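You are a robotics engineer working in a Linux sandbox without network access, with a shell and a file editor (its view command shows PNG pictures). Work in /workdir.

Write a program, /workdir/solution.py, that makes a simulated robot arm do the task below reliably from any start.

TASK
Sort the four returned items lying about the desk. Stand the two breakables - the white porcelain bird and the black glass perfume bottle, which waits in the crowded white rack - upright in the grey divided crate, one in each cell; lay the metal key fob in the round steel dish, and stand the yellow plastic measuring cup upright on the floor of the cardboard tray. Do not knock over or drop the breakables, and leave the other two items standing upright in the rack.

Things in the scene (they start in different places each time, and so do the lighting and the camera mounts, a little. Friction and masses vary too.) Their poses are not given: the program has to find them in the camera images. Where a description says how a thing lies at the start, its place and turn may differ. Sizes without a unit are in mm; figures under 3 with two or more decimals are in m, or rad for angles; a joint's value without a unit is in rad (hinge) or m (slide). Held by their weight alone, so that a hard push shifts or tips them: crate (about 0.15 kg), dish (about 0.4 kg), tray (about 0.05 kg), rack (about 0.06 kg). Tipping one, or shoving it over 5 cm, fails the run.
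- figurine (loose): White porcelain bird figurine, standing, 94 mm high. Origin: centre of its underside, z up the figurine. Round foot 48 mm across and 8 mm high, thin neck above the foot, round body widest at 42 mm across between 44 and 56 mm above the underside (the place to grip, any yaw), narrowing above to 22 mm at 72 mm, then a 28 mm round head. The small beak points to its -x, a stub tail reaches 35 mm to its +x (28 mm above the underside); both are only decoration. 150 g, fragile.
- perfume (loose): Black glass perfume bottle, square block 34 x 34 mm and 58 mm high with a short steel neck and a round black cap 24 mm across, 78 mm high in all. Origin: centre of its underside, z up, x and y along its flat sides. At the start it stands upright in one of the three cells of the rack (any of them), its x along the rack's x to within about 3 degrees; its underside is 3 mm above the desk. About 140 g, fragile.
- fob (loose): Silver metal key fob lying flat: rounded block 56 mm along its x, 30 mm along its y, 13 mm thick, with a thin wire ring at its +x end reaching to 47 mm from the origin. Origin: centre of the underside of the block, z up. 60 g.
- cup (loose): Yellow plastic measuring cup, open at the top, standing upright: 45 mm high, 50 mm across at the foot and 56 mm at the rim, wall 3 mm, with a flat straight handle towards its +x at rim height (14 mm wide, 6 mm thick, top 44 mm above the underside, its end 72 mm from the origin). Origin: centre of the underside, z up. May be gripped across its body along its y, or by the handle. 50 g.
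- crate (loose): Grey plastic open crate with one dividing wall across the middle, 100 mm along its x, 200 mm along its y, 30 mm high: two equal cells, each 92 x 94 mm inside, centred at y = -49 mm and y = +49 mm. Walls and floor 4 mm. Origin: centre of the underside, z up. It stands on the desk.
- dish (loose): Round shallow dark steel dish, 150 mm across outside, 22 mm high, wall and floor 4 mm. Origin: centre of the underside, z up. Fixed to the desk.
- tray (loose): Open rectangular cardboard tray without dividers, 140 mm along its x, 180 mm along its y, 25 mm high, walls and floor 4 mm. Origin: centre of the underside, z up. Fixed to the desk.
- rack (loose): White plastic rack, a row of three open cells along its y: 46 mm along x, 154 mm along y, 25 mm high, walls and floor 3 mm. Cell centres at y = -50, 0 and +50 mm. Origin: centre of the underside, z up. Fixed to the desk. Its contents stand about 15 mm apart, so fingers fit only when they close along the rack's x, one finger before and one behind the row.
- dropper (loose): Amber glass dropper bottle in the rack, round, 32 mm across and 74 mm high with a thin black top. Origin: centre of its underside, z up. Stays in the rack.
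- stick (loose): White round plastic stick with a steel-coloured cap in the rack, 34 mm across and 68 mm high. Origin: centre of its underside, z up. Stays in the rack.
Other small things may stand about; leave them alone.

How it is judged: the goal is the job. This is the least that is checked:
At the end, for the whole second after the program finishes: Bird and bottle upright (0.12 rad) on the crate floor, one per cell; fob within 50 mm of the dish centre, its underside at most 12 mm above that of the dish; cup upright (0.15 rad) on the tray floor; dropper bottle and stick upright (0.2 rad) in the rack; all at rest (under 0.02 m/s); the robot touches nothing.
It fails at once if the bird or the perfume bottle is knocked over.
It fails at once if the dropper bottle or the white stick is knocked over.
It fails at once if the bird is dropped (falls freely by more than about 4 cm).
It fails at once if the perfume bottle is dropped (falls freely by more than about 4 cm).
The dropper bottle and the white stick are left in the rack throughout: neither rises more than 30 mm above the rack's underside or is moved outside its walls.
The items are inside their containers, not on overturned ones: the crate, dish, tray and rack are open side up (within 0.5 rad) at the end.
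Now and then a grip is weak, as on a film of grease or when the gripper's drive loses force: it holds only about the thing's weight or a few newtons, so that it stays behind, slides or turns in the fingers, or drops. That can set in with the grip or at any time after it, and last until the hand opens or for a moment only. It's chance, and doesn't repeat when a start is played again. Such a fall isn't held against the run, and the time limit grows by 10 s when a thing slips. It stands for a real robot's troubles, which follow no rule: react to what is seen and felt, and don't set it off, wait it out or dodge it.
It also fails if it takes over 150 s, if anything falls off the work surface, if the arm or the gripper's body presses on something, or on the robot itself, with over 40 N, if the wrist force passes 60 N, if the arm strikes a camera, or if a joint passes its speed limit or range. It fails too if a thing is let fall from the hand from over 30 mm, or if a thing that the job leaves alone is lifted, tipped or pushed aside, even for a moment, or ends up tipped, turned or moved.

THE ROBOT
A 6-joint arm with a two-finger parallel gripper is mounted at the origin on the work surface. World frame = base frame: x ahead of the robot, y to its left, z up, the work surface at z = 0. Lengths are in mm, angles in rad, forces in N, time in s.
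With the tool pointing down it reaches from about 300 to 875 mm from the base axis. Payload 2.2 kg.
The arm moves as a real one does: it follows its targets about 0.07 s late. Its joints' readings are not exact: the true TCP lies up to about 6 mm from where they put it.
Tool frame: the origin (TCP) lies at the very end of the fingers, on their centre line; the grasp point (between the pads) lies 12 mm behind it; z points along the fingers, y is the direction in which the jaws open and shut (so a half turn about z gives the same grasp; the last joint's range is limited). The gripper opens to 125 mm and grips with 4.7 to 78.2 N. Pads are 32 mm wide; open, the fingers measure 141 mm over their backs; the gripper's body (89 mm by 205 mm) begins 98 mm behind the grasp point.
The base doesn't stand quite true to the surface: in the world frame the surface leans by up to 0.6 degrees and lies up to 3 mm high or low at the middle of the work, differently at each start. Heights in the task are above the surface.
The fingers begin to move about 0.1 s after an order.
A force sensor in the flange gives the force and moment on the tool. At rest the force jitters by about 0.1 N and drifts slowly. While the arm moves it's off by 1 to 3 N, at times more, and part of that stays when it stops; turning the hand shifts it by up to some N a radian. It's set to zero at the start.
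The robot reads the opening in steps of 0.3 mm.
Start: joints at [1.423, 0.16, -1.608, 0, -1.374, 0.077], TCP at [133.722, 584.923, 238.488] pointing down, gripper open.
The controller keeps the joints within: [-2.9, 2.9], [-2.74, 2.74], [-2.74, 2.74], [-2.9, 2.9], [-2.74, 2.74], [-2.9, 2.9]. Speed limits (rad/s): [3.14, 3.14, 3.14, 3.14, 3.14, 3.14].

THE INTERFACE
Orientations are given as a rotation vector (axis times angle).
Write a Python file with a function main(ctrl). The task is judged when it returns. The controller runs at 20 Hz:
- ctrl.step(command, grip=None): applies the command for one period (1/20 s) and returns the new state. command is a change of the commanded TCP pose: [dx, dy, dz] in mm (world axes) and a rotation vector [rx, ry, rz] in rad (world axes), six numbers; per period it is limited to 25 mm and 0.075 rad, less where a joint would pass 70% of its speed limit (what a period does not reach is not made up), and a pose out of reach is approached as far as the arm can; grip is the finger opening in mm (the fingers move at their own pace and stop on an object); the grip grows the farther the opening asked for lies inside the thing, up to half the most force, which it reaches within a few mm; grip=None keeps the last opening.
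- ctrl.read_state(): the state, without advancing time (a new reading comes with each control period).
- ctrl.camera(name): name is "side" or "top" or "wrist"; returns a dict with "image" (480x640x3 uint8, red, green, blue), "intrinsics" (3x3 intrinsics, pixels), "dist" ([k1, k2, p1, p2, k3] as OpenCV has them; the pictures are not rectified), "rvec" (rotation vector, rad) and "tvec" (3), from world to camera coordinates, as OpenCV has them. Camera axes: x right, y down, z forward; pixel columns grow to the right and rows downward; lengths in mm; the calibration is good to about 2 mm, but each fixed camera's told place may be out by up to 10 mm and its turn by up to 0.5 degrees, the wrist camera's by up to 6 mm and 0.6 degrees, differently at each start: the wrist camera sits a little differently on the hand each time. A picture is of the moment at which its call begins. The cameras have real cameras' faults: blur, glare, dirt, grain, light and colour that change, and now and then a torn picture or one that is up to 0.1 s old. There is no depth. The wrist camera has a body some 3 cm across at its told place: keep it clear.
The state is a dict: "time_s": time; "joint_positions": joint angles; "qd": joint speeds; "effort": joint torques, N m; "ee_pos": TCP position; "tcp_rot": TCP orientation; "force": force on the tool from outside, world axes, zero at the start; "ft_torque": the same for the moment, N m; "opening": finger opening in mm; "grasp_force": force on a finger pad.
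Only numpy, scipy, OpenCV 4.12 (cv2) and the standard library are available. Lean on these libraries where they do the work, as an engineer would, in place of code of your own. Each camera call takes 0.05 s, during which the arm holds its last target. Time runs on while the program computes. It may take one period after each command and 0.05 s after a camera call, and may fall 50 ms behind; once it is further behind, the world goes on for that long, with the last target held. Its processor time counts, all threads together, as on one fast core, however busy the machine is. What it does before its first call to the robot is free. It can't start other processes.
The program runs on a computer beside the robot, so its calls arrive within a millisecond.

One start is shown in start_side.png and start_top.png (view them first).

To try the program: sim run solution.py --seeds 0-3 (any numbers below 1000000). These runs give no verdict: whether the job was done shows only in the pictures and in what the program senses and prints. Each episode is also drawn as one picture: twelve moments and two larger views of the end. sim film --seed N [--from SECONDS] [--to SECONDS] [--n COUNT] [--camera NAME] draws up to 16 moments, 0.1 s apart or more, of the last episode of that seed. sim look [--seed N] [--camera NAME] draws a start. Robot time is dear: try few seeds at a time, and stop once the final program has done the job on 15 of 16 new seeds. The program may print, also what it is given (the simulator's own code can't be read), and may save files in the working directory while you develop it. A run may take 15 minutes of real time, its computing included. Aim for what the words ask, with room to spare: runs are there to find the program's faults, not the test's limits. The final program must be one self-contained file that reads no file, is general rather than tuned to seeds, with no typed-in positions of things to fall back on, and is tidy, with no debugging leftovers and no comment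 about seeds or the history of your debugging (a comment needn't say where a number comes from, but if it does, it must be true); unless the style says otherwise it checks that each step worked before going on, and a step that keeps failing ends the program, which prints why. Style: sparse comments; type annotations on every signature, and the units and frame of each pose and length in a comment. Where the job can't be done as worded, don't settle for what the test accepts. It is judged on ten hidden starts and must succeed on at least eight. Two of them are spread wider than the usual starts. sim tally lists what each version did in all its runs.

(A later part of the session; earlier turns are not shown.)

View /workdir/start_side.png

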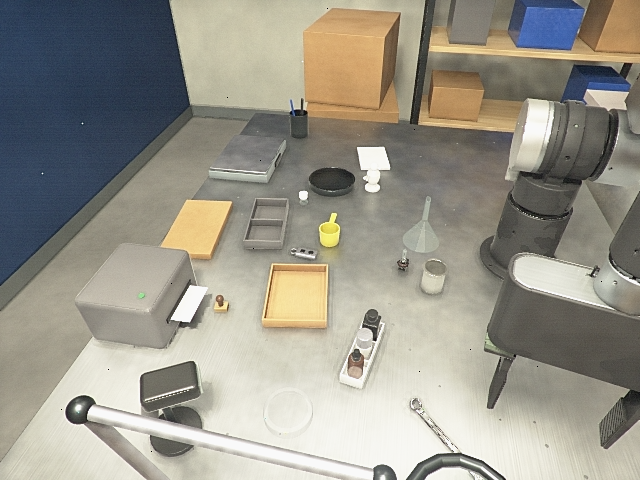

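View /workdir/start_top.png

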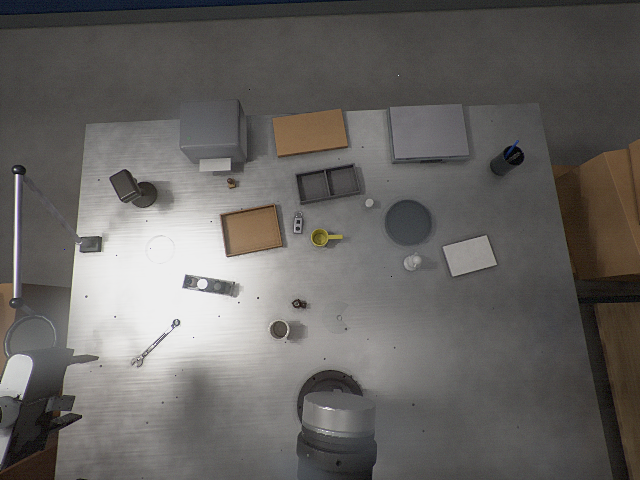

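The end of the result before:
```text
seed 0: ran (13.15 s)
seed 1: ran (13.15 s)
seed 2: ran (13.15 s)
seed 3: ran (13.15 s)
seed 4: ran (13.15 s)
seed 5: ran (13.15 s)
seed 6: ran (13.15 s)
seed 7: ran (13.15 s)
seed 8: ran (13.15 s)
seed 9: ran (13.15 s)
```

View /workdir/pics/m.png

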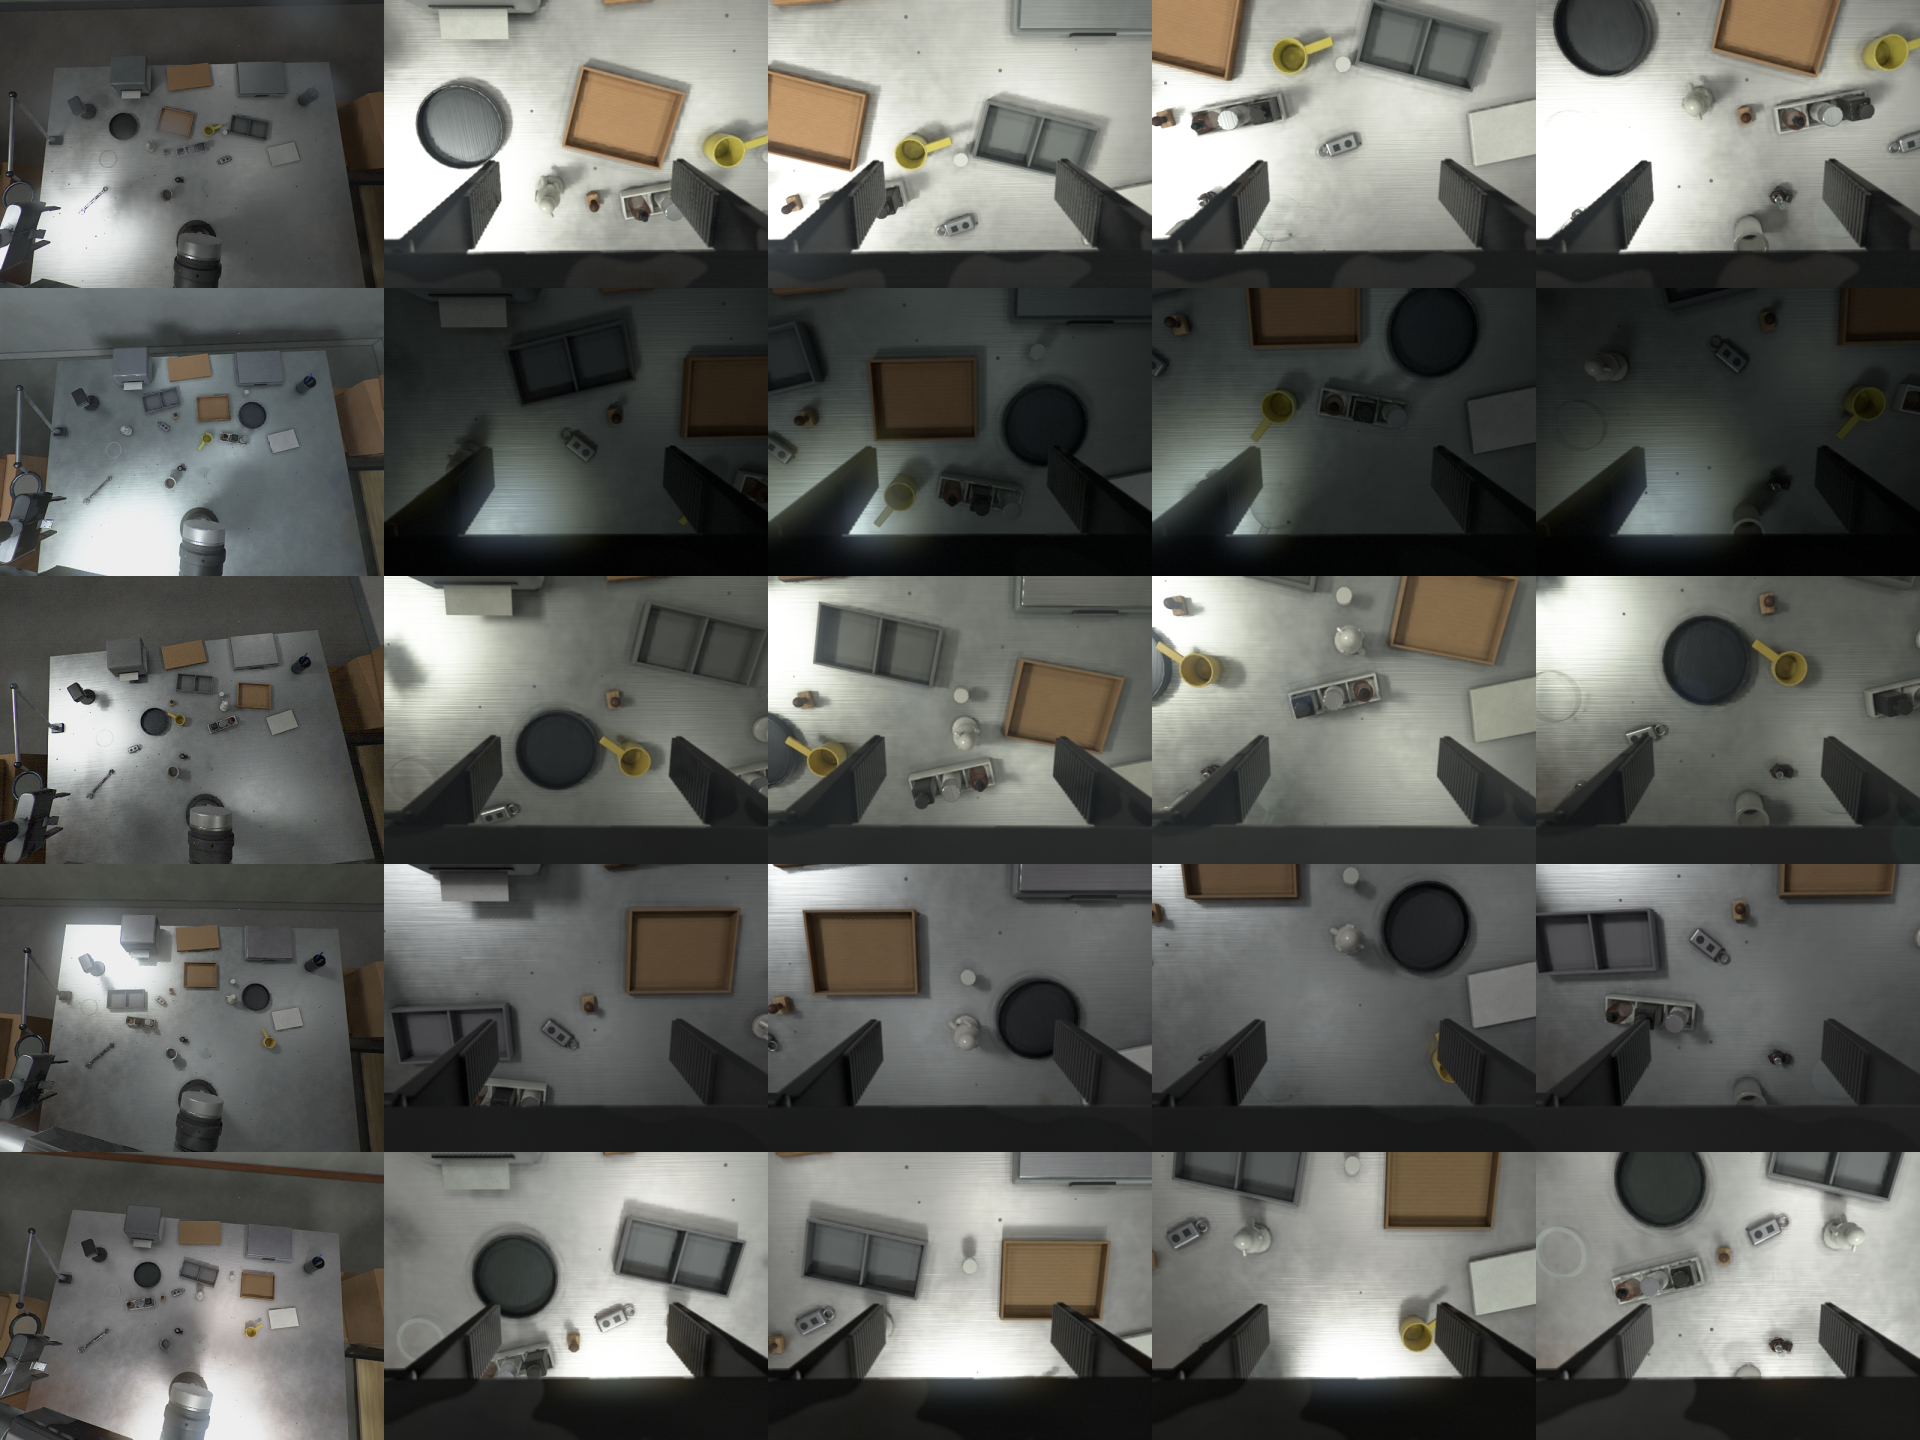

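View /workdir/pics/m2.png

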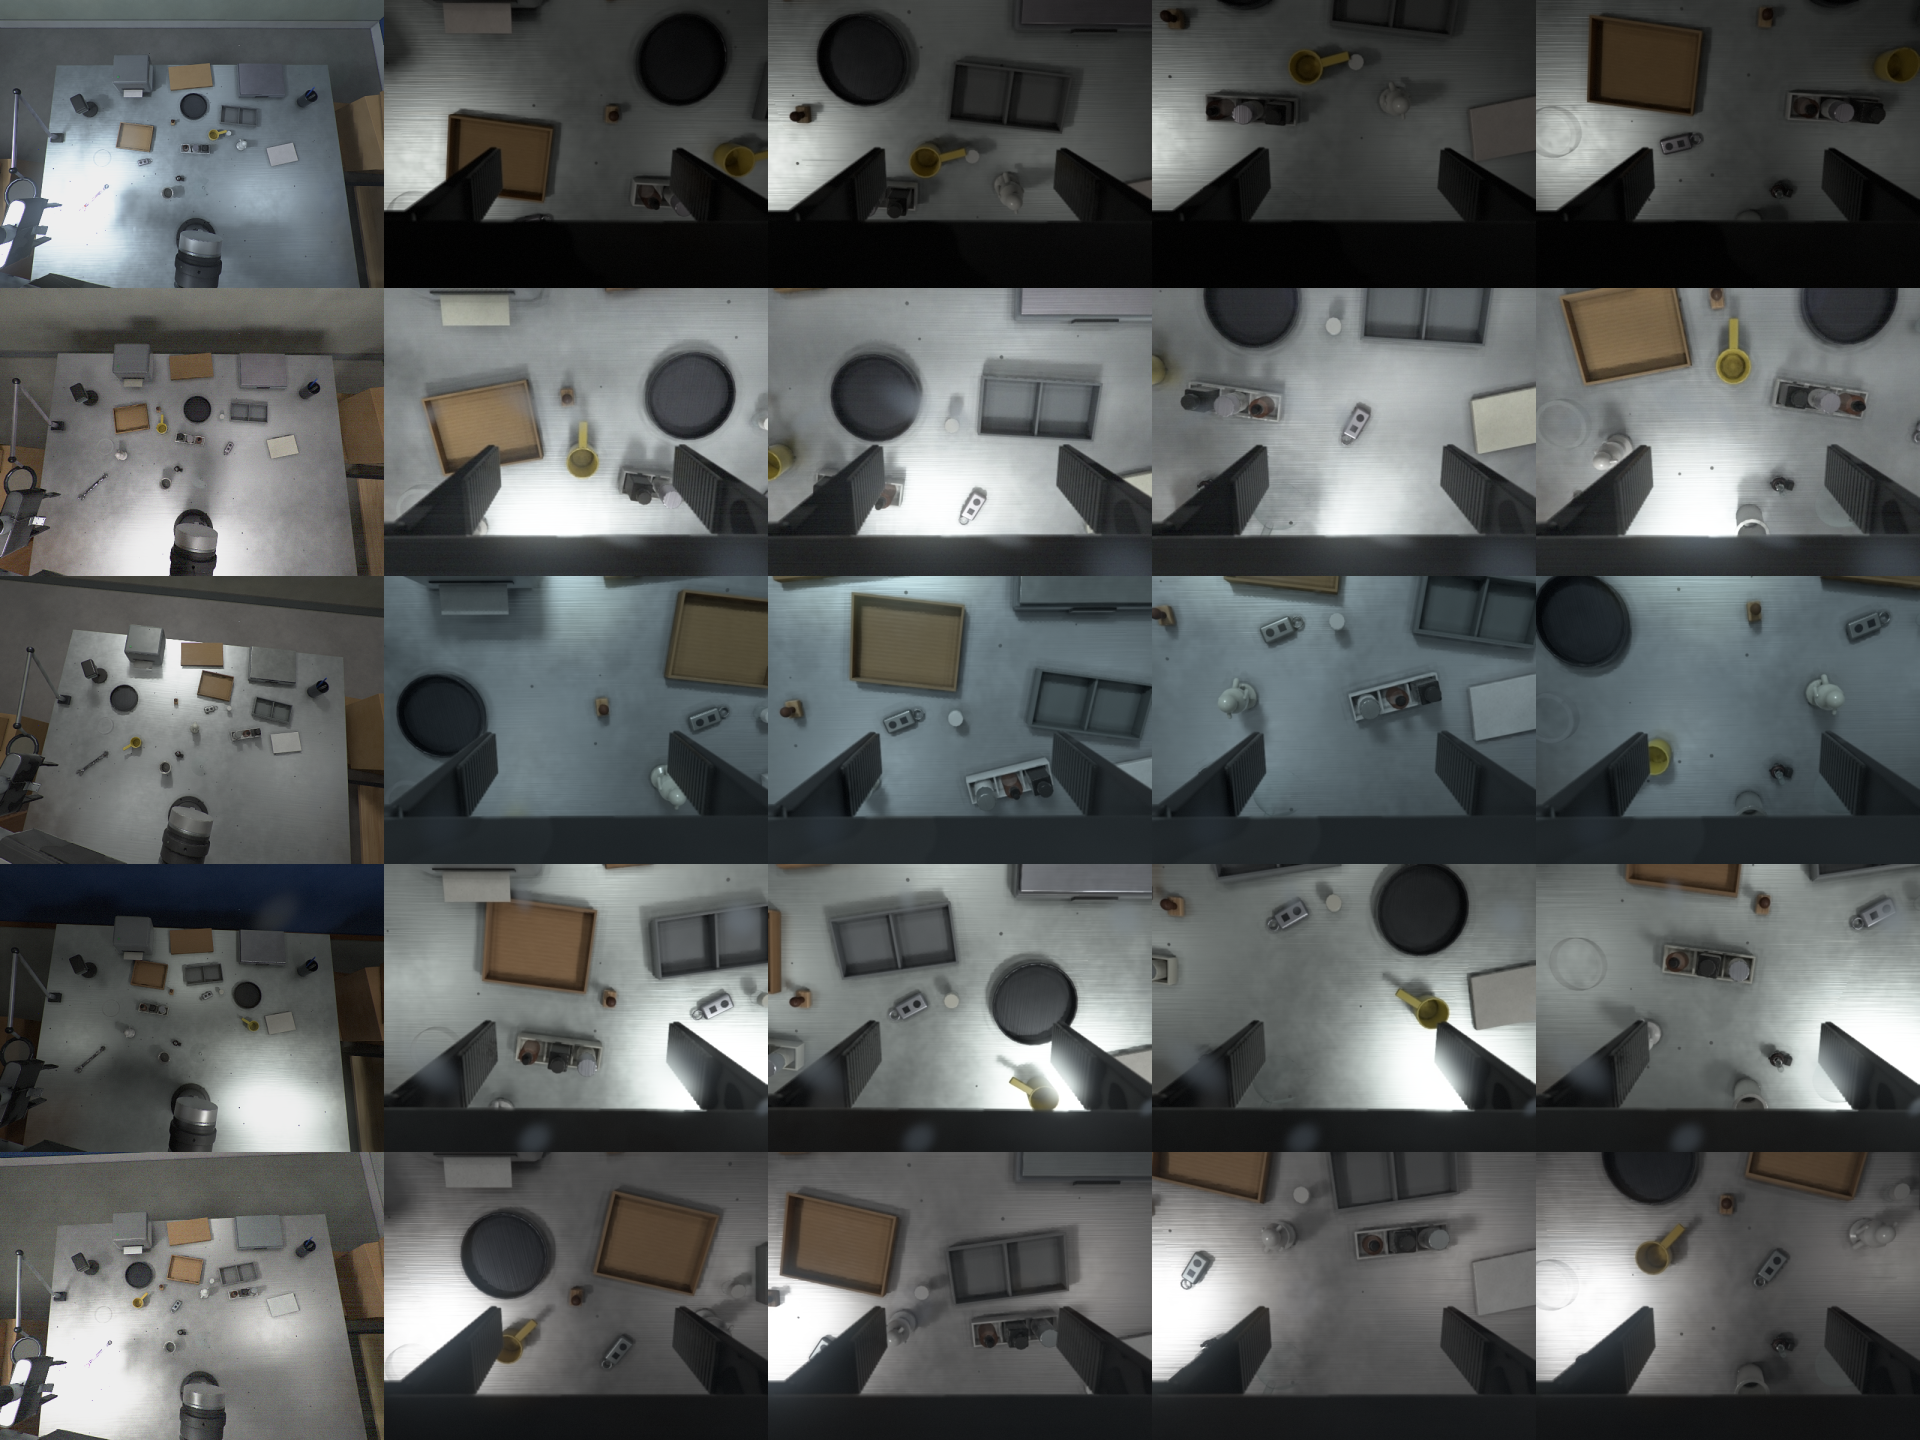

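```bash
cd /workdir; python3 - <<'E'
import cv2,numpy as np,pickle,glob
def L(k,i): return pickle.load(open(f'/workdir/data/d{k}.pkl','rb'))[0][i]['image'][...,::-1]
def crop(k,i,x,y,r=60):
    im=L(k,i); c=cv2.getRectSubPix(np.ascontiguousarray(im),(2*r,2*r),(x,y)).astype(np.float32); c=(c/np.percentile(c,99.5)).clip(0,1)**.8*255
    return cv2.resize(c.astype(np.uint8),(480,480),interpolation=cv2.INTER_CUBIC)
a=[crop(0,4,275,315,50),crop(2,9,330,105,50),crop(4,9,165,140,50),crop(7,11,480,195,50),
crop(0,9,315,240,50),crop(6,9,340,225,50),crop(9,11,392,192,50),crop(3,11,290,135,50),
crop(2,9,305,195,90),crop(8,11,288,165,90),crop(9,9,420,148,90),crop(1,9,352,200,90)]
cv2.imwrite('pics/m.png',np.vstack([np.hstack(a[i:i+4]) for i in (0,4,8)]))
E
```

View /workdir/pics/m.png

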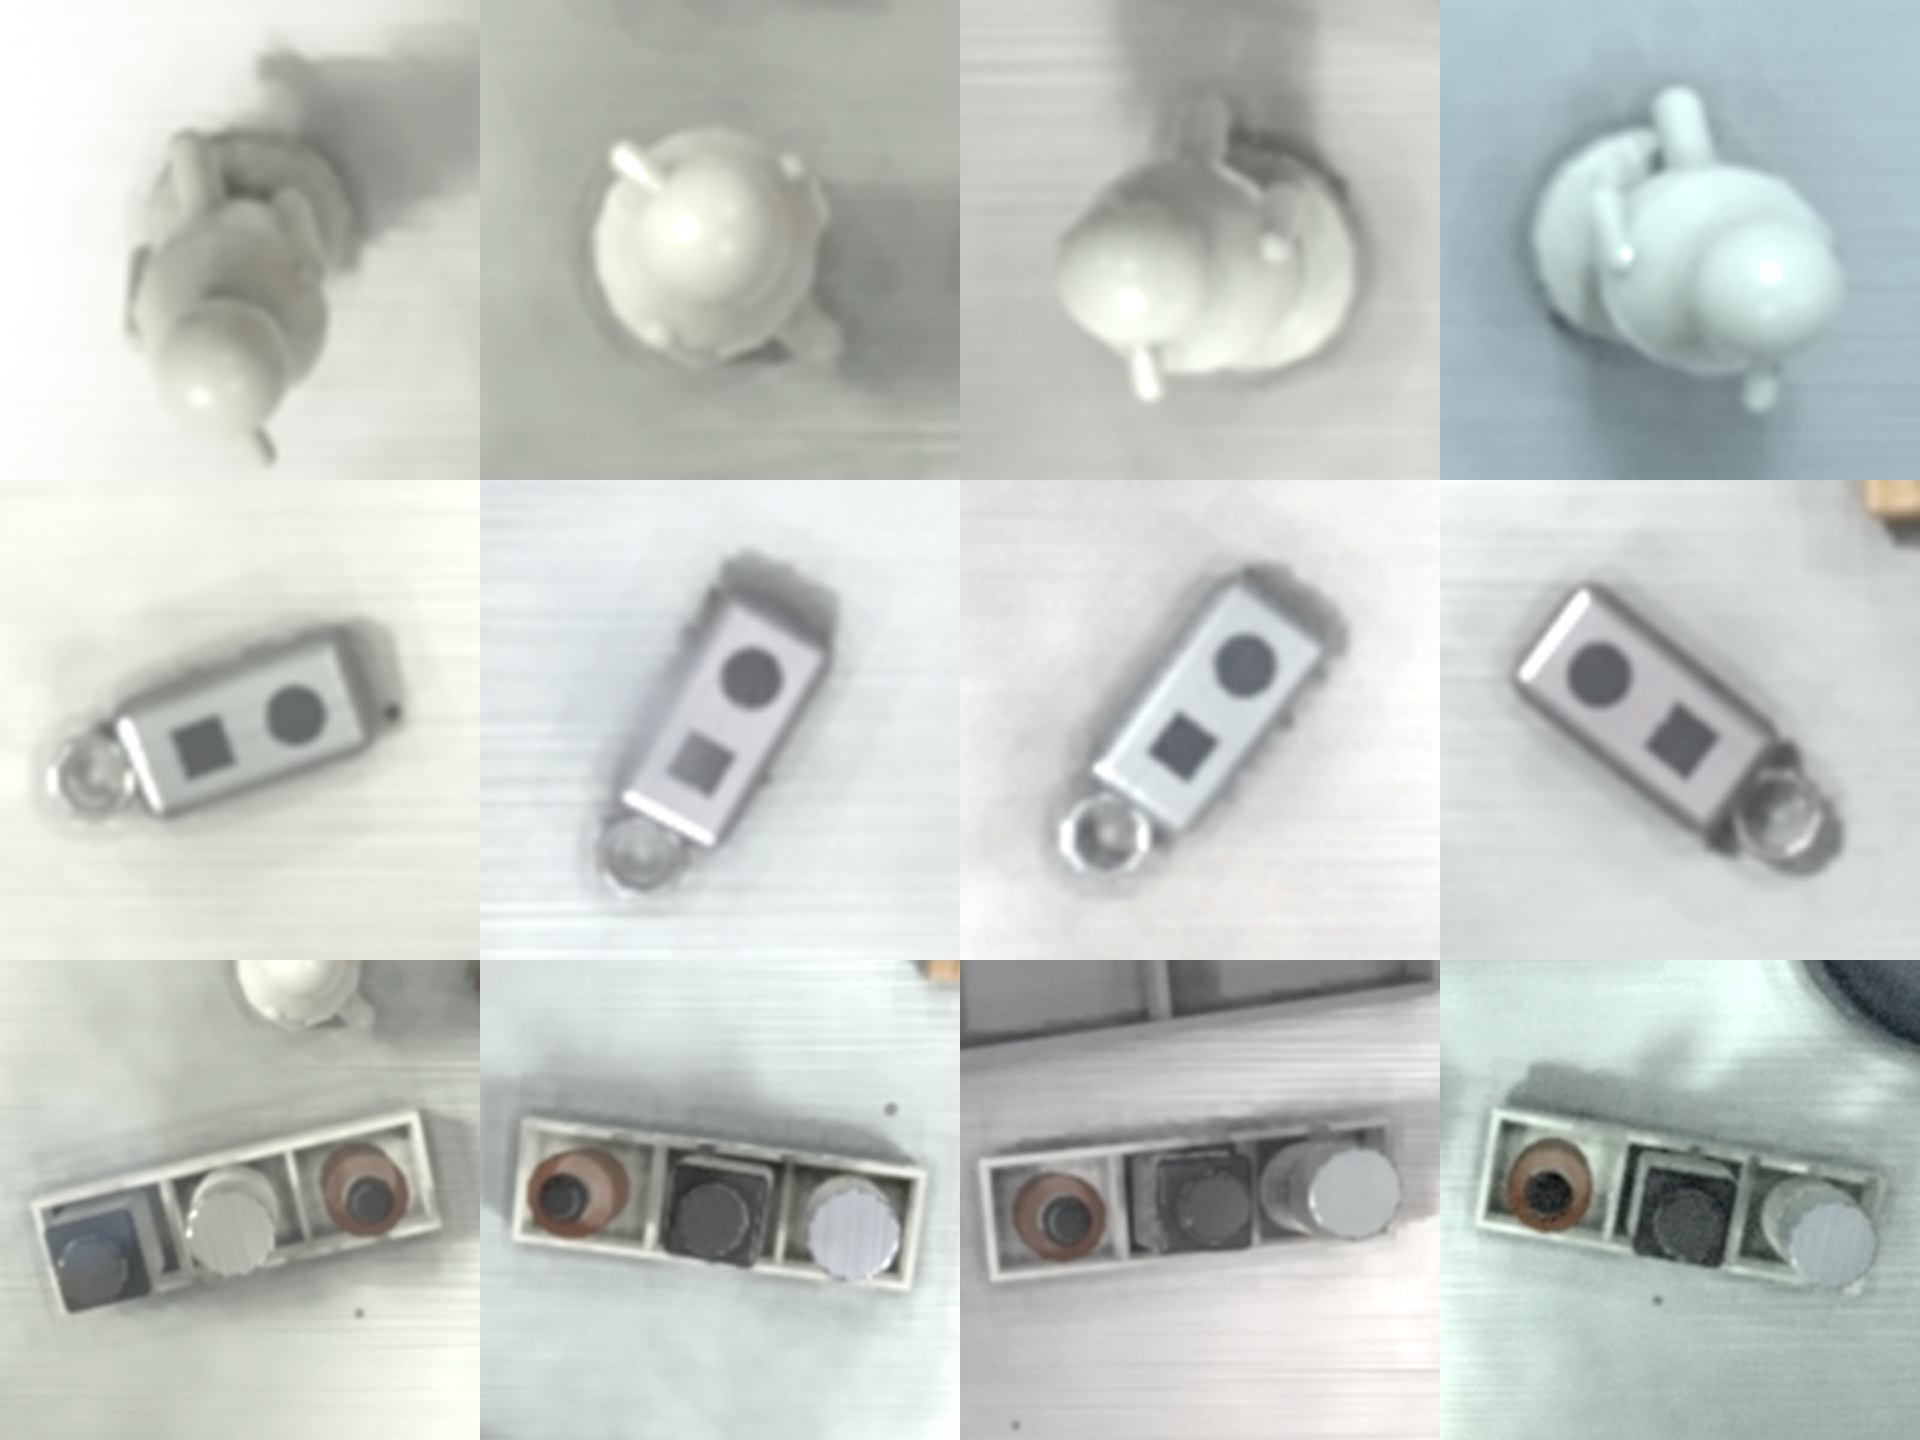

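```bash
cd /workdir; cat > dev/vision.py <<'E'
"""Sort four returned items into their containers, guided by the wrist camera and force sensor.

Lengths are in mm, angles in rad, forces in N, times in s. "World" is the robot's base frame, "tool"
the TCP frame, and a model's own frame has its origin at the centre of its underside, z up.
"""
from __future__ import annotations

from dataclasses import dataclass, field
from itertools import permutations
from typing import Any, Callable, Sequence

import cv2
import numpy as np
from scipy.spatial.transform import Rotation

Array = np.ndarray
UP = np.array([0.0, 0.0, 1.0])


class Failure(Exception):
    """A step that did not work."""


# ---------------------------------------------------------------- geometry

@dataclass
class Pose:
    """Rigid transform from a child frame to its parent: position p (mm) and rotation matrix r."""
    p: Array
    r: Array

    @staticmethod
    def flat(x: float, y: float, z: float, yaw: float = 0.0) -> Pose:
        return Pose(np.array([x, y, z], float), Rotation.from_rotvec(UP * yaw).as_matrix())

    def __matmul__(self, other: Pose) -> Pose:
        return Pose(self.p + self.r @ other.p, self.r @ other.r)

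    def inv(self) -> Pose:
        return Pose(-self.r.T @ self.p, self.r.T)

    def apply(self, points: Any) -> Array:
        return np.asarray(points, float) @ self.r.T + self.p

    @property
    def yaw(self) -> float:
        return float(np.arctan2(self.r[1, 0], self.r[0, 0]))

    @property
    def tilt(self) -> float:
        return float(np.arccos(np.clip(self.r[2, 2], -1, 1)))


def wrap(angle: float) -> float:
    return (angle + np.pi) % (2 * np.pi) - np.pi


# ---------------------------------------------------------------- edge models (mm, model frame)
# A curve is an N x 6 array of points and unit tangents.

def line(a: Sequence[float], b: Sequence[float], step: float = 3.0) -> Array:
    start, span = np.array(a, float), np.subtract(b, a)
    n = max(2, round(float(np.linalg.norm(span)) / step))
    points = start + np.outer((np.arange(n) + 0.5) / n, span)
    return np.hstack([points, np.tile(span / np.linalg.norm(span), (n, 1))])


def rect(hx: float, hy: float, z: float, x: float = 0.0, step: float = 3.0) -> Array:
    corners = [(x - hx, -hy, z), (x + hx, -hy, z), (x + hx, hy, z), (x - hx, hy, z)]
    return np.vstack([line(corners[i - 1], corners[i], step) for i in range(4)])


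def circle(radius: float, z: float, x: float = 0.0, step: float = 2.5) -> Array:
    a = np.linspace(0, 2 * np.pi, round(2 * np.pi * radius / step), endpoint=False)
    c, s = np.cos(a), np.sin(a)
    return np.column_stack([x + radius * c, radius * s, z + 0 * a, -s, c, 0 * a])


@dataclass
class Model:
    """Edges of a thing, and the solids that hide those turned away from a camera (mm, model frame)."""
    curves: list[Array]
    half: tuple[float, float]  # half size of the footprint
    height: float
    period: float = 0.0  # turn about z after which it looks the same; 0 if round
    boxes: list[tuple[float, float, float]] = field(default_factory=list)  # half x, half y, top
    drums: list[tuple[float, float, float]] = field(default_factory=list)  # radius, bottom, top
    balls: list[tuple[float, float]] = field(default_factory=list)  # radius, centre height

    def contains(self, points: Array) -> Array:
        x, y, z = np.moveaxis(points, -1, 0)
        inside = np.zeros(x.shape, bool)
        for hx, hy, top in self.boxes:
            inside |= (abs(x) < hx) & (abs(y) < hy) & (z > 0) & (z < top)
        for radius, bottom, top in self.drums:
            inside |= (x * x + y * y < radius ** 2) & (z > bottom) & (z < top)
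        for radius, centre in self.balls:
            inside |= x * x + y * y + (z - centre) ** 2 < (radius - 0.7) ** 2
        return inside

    def edges(self, eye: Array) -> Array:
        """The edges and outlines visible from `eye` (mm, model frame)."""
        curves = list(self.curves)
        for radius, centre in self.balls:
            facing = Rotation.align_vectors(eye - UP * centre, UP)[0]
            ring = circle(radius, 0, step=2.0)
            curves.append(np.hstack([facing.apply(ring[:, :3]) + UP * centre, facing.apply(ring[:, 3:])]))
        side = np.array([-eye[1], eye[0], 0]) / (np.hypot(*eye[:2]) + 1e-9)
        slant = np.hypot(*eye[:2]) / np.linalg.norm(eye)
        for radius, bottom, top in self.drums:
            if slant * (top - bottom) > 8:
                curves += [line(s * side + UP * bottom, s * side + UP * top, 3 / slant)
                           for s in (-radius - 0.1, radius + 0.1)]
        edges = np.vstack(curves)
        return edges[~self.contains(rays_to(eye, edges[:, :3])).any(1)]


def rays_to(eye: Array, points: Array) -> Array:
    """Samples along the sight line from each point towards `eye` (mm, any one frame)."""
    way = eye - points
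    way /= np.linalg.norm(way, axis=1, keepdims=True)
    return points[:, None] + way[:, None] * np.arange(1.5, 80, 4)[:, None]


def open_box(hx: float, hy: float, height: float, wall: float, dividers: Sequence[float] = ()) -> Model:
    curves = [rect(hx, hy, height), rect(hx - wall, hy - wall, height), rect(hx, hy, 0.5, step=6)]
    curves += [line((wall - hx, y + s, height), (hx - wall, y + s, height))
               for y in dividers for s in (-wall / 2, wall / 2)]
    return Model(curves, (hx, hy), height, np.pi, boxes=[(hx, hy, height)])


MODELS = {
    "tray": open_box(70, 90, 25, 4),
    "dish": Model([circle(75, 22), circle(71, 22), circle(75, 0.5, step=6)], (75, 75), 22, drums=[(75, 0, 22)]),
    "crate": open_box(50, 100, 30, 4, [0]),
    "rack": open_box(23, 77, 25, 3, [-25, 25]),
    "cup": Model([circle(28, 45), circle(25, 45), circle(25, 0.5, step=4), line((29, -7, 44), (72, -7, 44), 2),
                  line((29, 7, 44), (72, 7, 44), 2), line((72, -7, 44), (72, 7, 44), 2)],
                 (28, 28), 45, 2 * np.pi, drums=[(24.9, 0, 22), (27, 22, 45)]),
    "fob": Model([rect(28, 15, 7), rect(25, 12, 13), circle(6.5, 13.5, -11, 1.5), rect(5.5, 5.5, 13.5, 10, 1.5),
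                  circle(10, 7, 37)], (28, 15), 13, 2 * np.pi, boxes=[(26, 13, 13)]),
    "bird": Model([circle(24, 7, step=2)], (24, 24), 94, balls=[(21, 50), (14, 80)]),
    "perfume": Model([rect(17, 17, 57, step=2), circle(12, 78, step=2), rect(17, 17, 0.5, step=4)], (17, 17), 78,
                     np.pi / 2, boxes=[(17, 17, 57)], drums=[(12, 64, 78)]),
    "stick": Model([circle(17, 68, step=2)], (17, 17), 68, drums=[(17, 0, 68)]),
    "dropper": Model([circle(16, 42, step=2), circle(7, 74, step=2)], (16, 16), 74,
                     drums=[(16, 0, 42), (7, 42, 74)]),
}


def pad_model(opening: float) -> Model:
    """Outline of the finger pads (mm, tool frame)."""
    curves = []
    for s in (-1, 1):
        y = s * opening / 2
        curves += [line((-16, y, 0), (16, y, 0), 1), line((-16, y, 0), (-16, y, -40), 1.5),
                   line((16, y, 0), (16, y + 4 * s, 0), 0.5)]
    return Model(curves, (16, opening / 2), 0)


# ---------------------------------------------------------------- pictures

def edge_field(image: Array) -> Array:
    """Edge direction per pixel as (cos, sin) of twice the gradient's angle; its length saturates at 1."""
    tone = np.sqrt(cv2.GaussianBlur(image.astype(np.float32), (0, 0), 0.8) + 4)
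    gx, gy = (cv2.Sobel(tone, cv2.CV_32F, dx, 1 - dx) for dx in (1, 0))
    total = np.ones((1, 3), np.float32)
    a, b = cv2.transform(gx * gx - gy * gy, total), cv2.transform(2 * gx * gy, total)
    power = cv2.magnitude(a, b)
    scale = 1 / (power + max(5 * float(np.median(power[:400:4, ::4])), 0.4))
    return cv2.merge([a * scale, b * scale])


def ridges(edges: Array, blur: float = 0.0) -> Array:
    """Keep thin edges, drop soft shadows and the grain of the desk."""
    near = cv2.GaussianBlur(edges, (0, 0), blur) if blur else edges
    return near - cv2.blur(edges, (17, 17))


@dataclass
class View:
    """A wrist picture with the camera's pose in the world."""
    image: Array
    k: Array
    camera: Pose
    tool: Pose
    opening: float
    edges: Array
    free: Array = field(default_factory=lambda: np.ones((480, 640), np.float32))  # 0 where the hand hides the scene

    def project(self, points: Array) -> Array:
        """World points (mm) to pixels."""
        q = (points - self.camera.p) @ self.camera.r
        return q[..., :2] / np.maximum(q[..., 2:], 1) * np.diag(self.k)[:2] + self.k[:2, 2]

    def mask_hand(self) -> None:
        free = np.zeros((480, 640), np.float32)
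        free[3:-3, 3:-3] = 1
        body = self.project(self.tool.apply([(45, y, -158) for y in (-45, 45)]))
        free[int(body[:, 1].min()) - 8:] = 0
        for s in (-1, 1):
            corners = [(x, s * (self.opening / 2 + y), z) for x in (-17.5, 17.5)
                       for y, z in ((-1.5, 1.5), (7, 1.5), (-1.5, -110), (22, -110))]
            pixels = self.project(self.tool.apply(corners)).astype(np.int32)
            cv2.fillConvexPoly(free, cv2.convexHull(pixels), 0)
        self.free = free

    def colours(self, points: Array) -> Array:
        """RGB at those world points (mm) that the hand does not hide."""
        pixels = self.project(points)[None]
        return sample(self.image, pixels)[0][sample(self.free, pixels)[0] > 0.99].astype(float)


def sample(picture: Array, pixels: Array) -> Array:
    return cv2.remap(picture, pixels.astype(np.float32), None, cv2.INTER_LINEAR)


# ---------------------------------------------------------------- fitting

Placed = tuple[Model, Pose]  # a model and its world pose


def edge_terms(model: Model, pose: Pose, view: View, others: Sequence[Placed]) -> tuple[Array, Array, Array]:
    """Pixels of the visible edges, their derivatives by a world shift and turn, and the expected field."""
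    edges = model.edges(pose.inv().apply(view.camera.p))
    points, tangents = pose.apply(edges[:, :3]), edges[:, 3:] @ pose.r.T
    keep = sample(view.free, view.project(points)[None])[0] > 0.99
    for other, where in others:
        keep &= ~other.contains(where.inv().apply(rays_to(view.camera.p, points))).any(1)
    points, tangents = points[keep], tangents[keep]
    pixels = view.project(points)
    along = view.project(points + tangents) - pixels
    twice = 2 * np.arctan2(along[:, 1], along[:, 0])
    arm = points - pose.p - pose.r[:, 2] * model.height / 2
    moves = [*np.eye(3), *(np.cross(axis, arm) for axis in np.eye(3))]
    slope = np.stack([(view.project(points + 0.01 * m) - pixels) / 0.01 for m in moves])
    return pixels, slope, -np.column_stack([np.cos(twice), np.sin(twice)])


def fit(model: Model, pose: Pose, views: Sequence[View], spread: Sequence[float],
        others: Sequence[Placed] = (), rounds: int = 2) -> tuple[Pose, float]:
    """Refine a world pose by a cross-entropy search; returns it with its mean edge support.

    `spread` is the doubt about the pose along (mm) and about (rad) the world axes.
    """
    rng = np.random.default_rng(0)
    doubt, offset = np.array(spread, float), np.zeros(6)
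    score = 0.0
    for round_ in range(rounds):
        terms = [(v, *edge_terms(model, pose, v, others)) for v in views]
        terms = [t for t in terms if len(t[1]) > 12]
        if not terms:
            return pose, 0.0
        count = sum(len(t[1]) for t in terms)
        mean, cov = np.zeros(6), np.eye(6) * (1.0 if round_ == 0 else 0.15)
        for step in range(6):
            trials = mean + rng.standard_normal((300 if step + round_ == 0 else 90, 6)) @ np.linalg.cholesky(cov).T
            trials[0] = mean
            support = np.zeros(len(trials))
            for view, pixels, slope, expected in terms:
                moved = pixels + ((trials * doubt) @ slope.reshape(6, -1)).reshape(len(trials), -1, 2)
                support += sample(view.edges, moved).reshape(len(trials), -1) @ expected.ravel() / count
            merit = support - 0.004 * (((trials + offset) * (doubt > 0)) ** 2).sum(1)
            best = np.argsort(-merit)[:12]
            weights = np.linspace(2, 0.1, 12) ** 2
            mean, score = np.average(trials[best], 0, weights), float(support[best[0]])
            cov = 0.25 * cov + np.cov(trials[best].T, aweights=weights) + 1e-6 * np.eye(6)
        offset += mean
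        turn = Rotation.from_rotvec((mean * doubt)[3:]).as_matrix()
        middle = pose.r[:, 2] * model.height / 2
        pose = Pose(pose.p + (mean * doubt)[:3] + middle - turn @ middle, turn @ pose.r)
    return pose, score


def calibrate_mount(views: Sequence[View], told: Pose) -> Pose:
    """Camera pose in the tool frame, corrected so that the pads lie where the pictures show them."""
    still = np.mean([v.edges for v in views], 0)
    origin = Pose.flat(0, 0, 0)
    model, pose, score = pad_model(views[0].opening), origin, 0.0
    for blur, spread in ((3.0, (4, 4, 4, 0, 0, 0)), (0.5, (1, 1, 2, 0, 0, 0.005))):
        view = View(views[0].image, views[0].k, told, origin, 0, ridges(still, blur))
        pose, score = fit(model, pose, [view], spread, rounds=3)
    if score < 0.15:
        raise Failure("the finger pads cannot be made out in the wrist pictures")
    return pose.inv() @ told


class DeskMap:
    """Edges of several views, merged on level planes. Rows run along world y, columns along world x."""
    CELL = 2.0  # mm

    def __init__(self, views: Sequence[View], low: Sequence[float], high: Sequence[float], desk: float) -> None:
        """`low` and `high` are the world xy corners (mm), `desk` the world height of the desk (mm)."""
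        self.views, self.low, self.desk = views, np.array(low, float), desk
        self.xy = np.stack(np.meshgrid(*(np.arange(a, b, self.CELL) for a, b in zip(low, high))), -1)
        self.soft = [cv2.GaussianBlur(v.edges, (0, 0), 1.2) * v.free[..., None] for v in views]
        self.layers: dict[float, Array] = {}

    def warp(self, view: View, picture: Array, height: float) -> Array:
        plane = np.column_stack([np.eye(3)[:, :2] * self.CELL, np.r_[self.low, self.desk + height] - view.camera.p])
        return cv2.warpPerspective(picture, view.k @ view.camera.r.T @ plane, self.xy.shape[1::-1],
                                   flags=cv2.INTER_LINEAR | cv2.WARP_INVERSE_MAP)

    def layer(self, height: float) -> Array:
        if height not in self.layers:
            total, weight = np.zeros(self.xy.shape, np.float32), np.full(self.xy.shape[:2], 0.7, np.float32)
            for view, soft in zip(self.views, self.soft):
                c, s = np.cos(2 * view.camera.yaw), np.sin(2 * view.camera.yaw)
                total += cv2.transform(self.warp(view, soft, height), np.array([[c, s], [s, -c]]))
                weight += self.warp(view, view.free, height)
            self.layers[height] = total / weight[..., None]
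        return self.layers[height]

    def candidates(self, model: Model, allowed: Array, count: int) -> list[Pose]:
        """The best matching upright world poses whose origin lies in `allowed`."""
        edges = model.edges(UP * 1e4)
        edges = edges[edges[:, 2] > 1]
        reach = float(np.linalg.norm(edges[:, :2], axis=1).max())
        half = int(reach / self.CELL) + 2
        levels = 12 * np.round(edges[:, 2] / 12) if np.ptp(edges[:, 2]) > 12 else 0 * edges[:, 2] + edges[:, 2].max()
        best, best_yaw = np.full(allowed.shape, -1.0, np.float32), np.zeros(allowed.shape)
        padded = {z: cv2.copyMakeBorder(self.layer(z), *[half] * 4, cv2.BORDER_CONSTANT) for z in np.unique(levels)}
        for yaw in np.arange(0, model.period or 1e-3, 6 / reach):
            r = Pose.flat(0, 0, 0, yaw).r
            cells = np.round(edges[:, :3] @ r.T / self.CELL).astype(int)[:, :2] + half
            twice = 2 * (np.arctan2(edges[:, 4], edges[:, 3]) + yaw)
            expected = -np.column_stack([np.cos(twice), np.sin(twice)]) / len(edges)
            match = np.zeros_like(best)
            for z, layer in padded.items():
                template, on = np.zeros((2 * half + 1, 2 * half + 1, 2), np.float32), levels == z
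                np.add.at(template, (cells[on, 1], cells[on, 0]), expected[on])
                match += cv2.matchTemplate(layer, template, cv2.TM_CCORR)
            best_yaw[match > best] = yaw
            best = np.maximum(best, match)
        best[~allowed] = -1
        poses = []
        for _ in range(count):
            at = np.unravel_index(np.argmax(best), best.shape)
            poses.append(Pose.flat(*self.xy[at], self.desk, best_yaw[at]))
            best[np.linalg.norm(self.xy - self.xy[at], axis=-1) < 18] = -1
        return poses
E
cat > dev/off.py <<'E'
import sys,pickle,time; sys.path.insert(0,'/workdir/dev')
from vision import *
cv2.setNumThreads(1)
np.set_printoptions(precision=2,suppress=True,linewidth=200)
def load(k):
    o,l=pickle.load(open(f'/workdir/data/d{k}.pkl','rb')); vs=[]
    for c in o[3:]:
        s=c['state']; tool=Pose(np.array(s['ee_pos']),Rotation.from_rotvec(s['tcp_rot']).as_matrix())
        cam=Pose(np.array(c['tvec']),Rotation.from_rotvec(c['rvec']).as_matrix()).inv()
        vs.append(View(c['image'],c['intrinsics'],cam,tool,s['opening'],edge_field(c['image'])))
    told=vs[0].tool.inv()@vs[0].camera
    m=calibrate_mount(vs,told)
    for v in vs: v.camera=v.tool@m; v.edges=ridges(v.edges); v.mask_hand()
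    return vs,told,m
def draw(v,items,scale=1,mask=True):
    im=v.image[...,::-1].astype(np.float32); im=((im/np.percentile(im,97)).clip(0,1)**.7*255).astype(np.uint8)
    if mask: im[v.free<.5,0]=160
    im=cv2.resize(im,None,fx=scale,fy=scale,interpolation=cv2.INTER_CUBIC)
    for m,p in items:
        e=m.edges(p.inv().apply(v.camera.p))
        for q in v.project(p.apply(e[:,:3])): cv2.circle(im,tuple(np.round(((q+.5)*scale-.5)).astype(int).tolist()),1 if scale>1.5 else 0,(0,0,255),-1)
    return im
E
cat > dev/t1.py <<'E'
from off import *
ims=[]
for k in range(10):
    t=time.process_time(); vs,told,m=load(k); print(k,told.p,m.p,m.p-told.p,Rotation.from_matrix(m.r@told.r.T).as_rotvec()*1000,vs[0].k[0],time.process_time()-t)
    v=vs[7]; v.image=np.median([v.image for v in vs],0).astype(np.uint8)
    if k<8: ims.append(draw(v,[(pad_model(v.opening),v.tool)],2,k%2)[440:900,160:1120])
cv2.imwrite('/workdir/pics/m.png',np.vstack([np.hstack(ims[i:i+2]) for i in (0,2,4,6)]))
E
cd dev; OMP_NUM_THREADS=1 python3 t1.py
```

View /workdir/pics/m.png

```text
0 [  72.53   -6.45 -204.42] [  75.15   -7.34 -201.78] [ 2.62 -0.89  2.64] [-0.    0.    9.49] [487.55   0.   318.19] 0.16571457999999994
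1 [  72.53   -6.46 -204.43] [  74.28   -2.22 -202.62] [1.75 4.24 1.8 ] [ 0.  -0.   6.2] [487.55   0.   318.19] 0.12208350000000001
2 [  72.53   -6.47 -204.42] [  76.62   -8.08 -203.68] [ 4.1  -1.62  0.75] [-0.   -0.   -3.12] [487.55   0.   318.19] 0.12609439
3 [  72.53   -6.46 -204.42] [  71.84   -5.81 -200.92] [-0.69  0.65  3.5 ] [ 0.   -0.    8.44] [487.55   0.   318.19] 0.13136181999999996
4 [  72.53   -6.45 -204.43] [  70.76   -6.27 -207.7 ] [-1.76  0.19 -3.27] [0.   0.   5.17] [487.55   0.   318.19] 0.12339476000000005
5 [  72.53   -6.46 -204.42] [  67.53   -7.93 -205.4 ] [-5.   -1.46 -0.98] [ 0.   -0.    1.86] [487.55   0.   318.19] 0.11496357999999995
6 [  72.53   -6.46 -204.42] [  72.37   -7.89 -199.03] [-0.15 -1.43  5.4 ] [0.   0.   5.55] [487.55   0.   318.19] 0.14424895999999987
7 [  72.53   -6.46 -204.43] [  72.75   -4.72 -201.55] [0.22 1.74 2.88] [ 0.   -0.    7.35] [487.55   0.   318.19] 0.1122902400000001
8 [  72.53   -6.47 -204.43] [  73.32   -5.12 -201.75] [0.79 1.35 2.67] [ 0.    0.   -3.31] [487.55   0.   318.19] 0.13451232000000024
9 [  72.53   -6.46 -204.42] [  71.69   -8.81 -201.8 ] [-0.84 -2.35  2.62] [-0.    0.    5.35] [487.55   0.   318.19] 0.10613678000000037
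```

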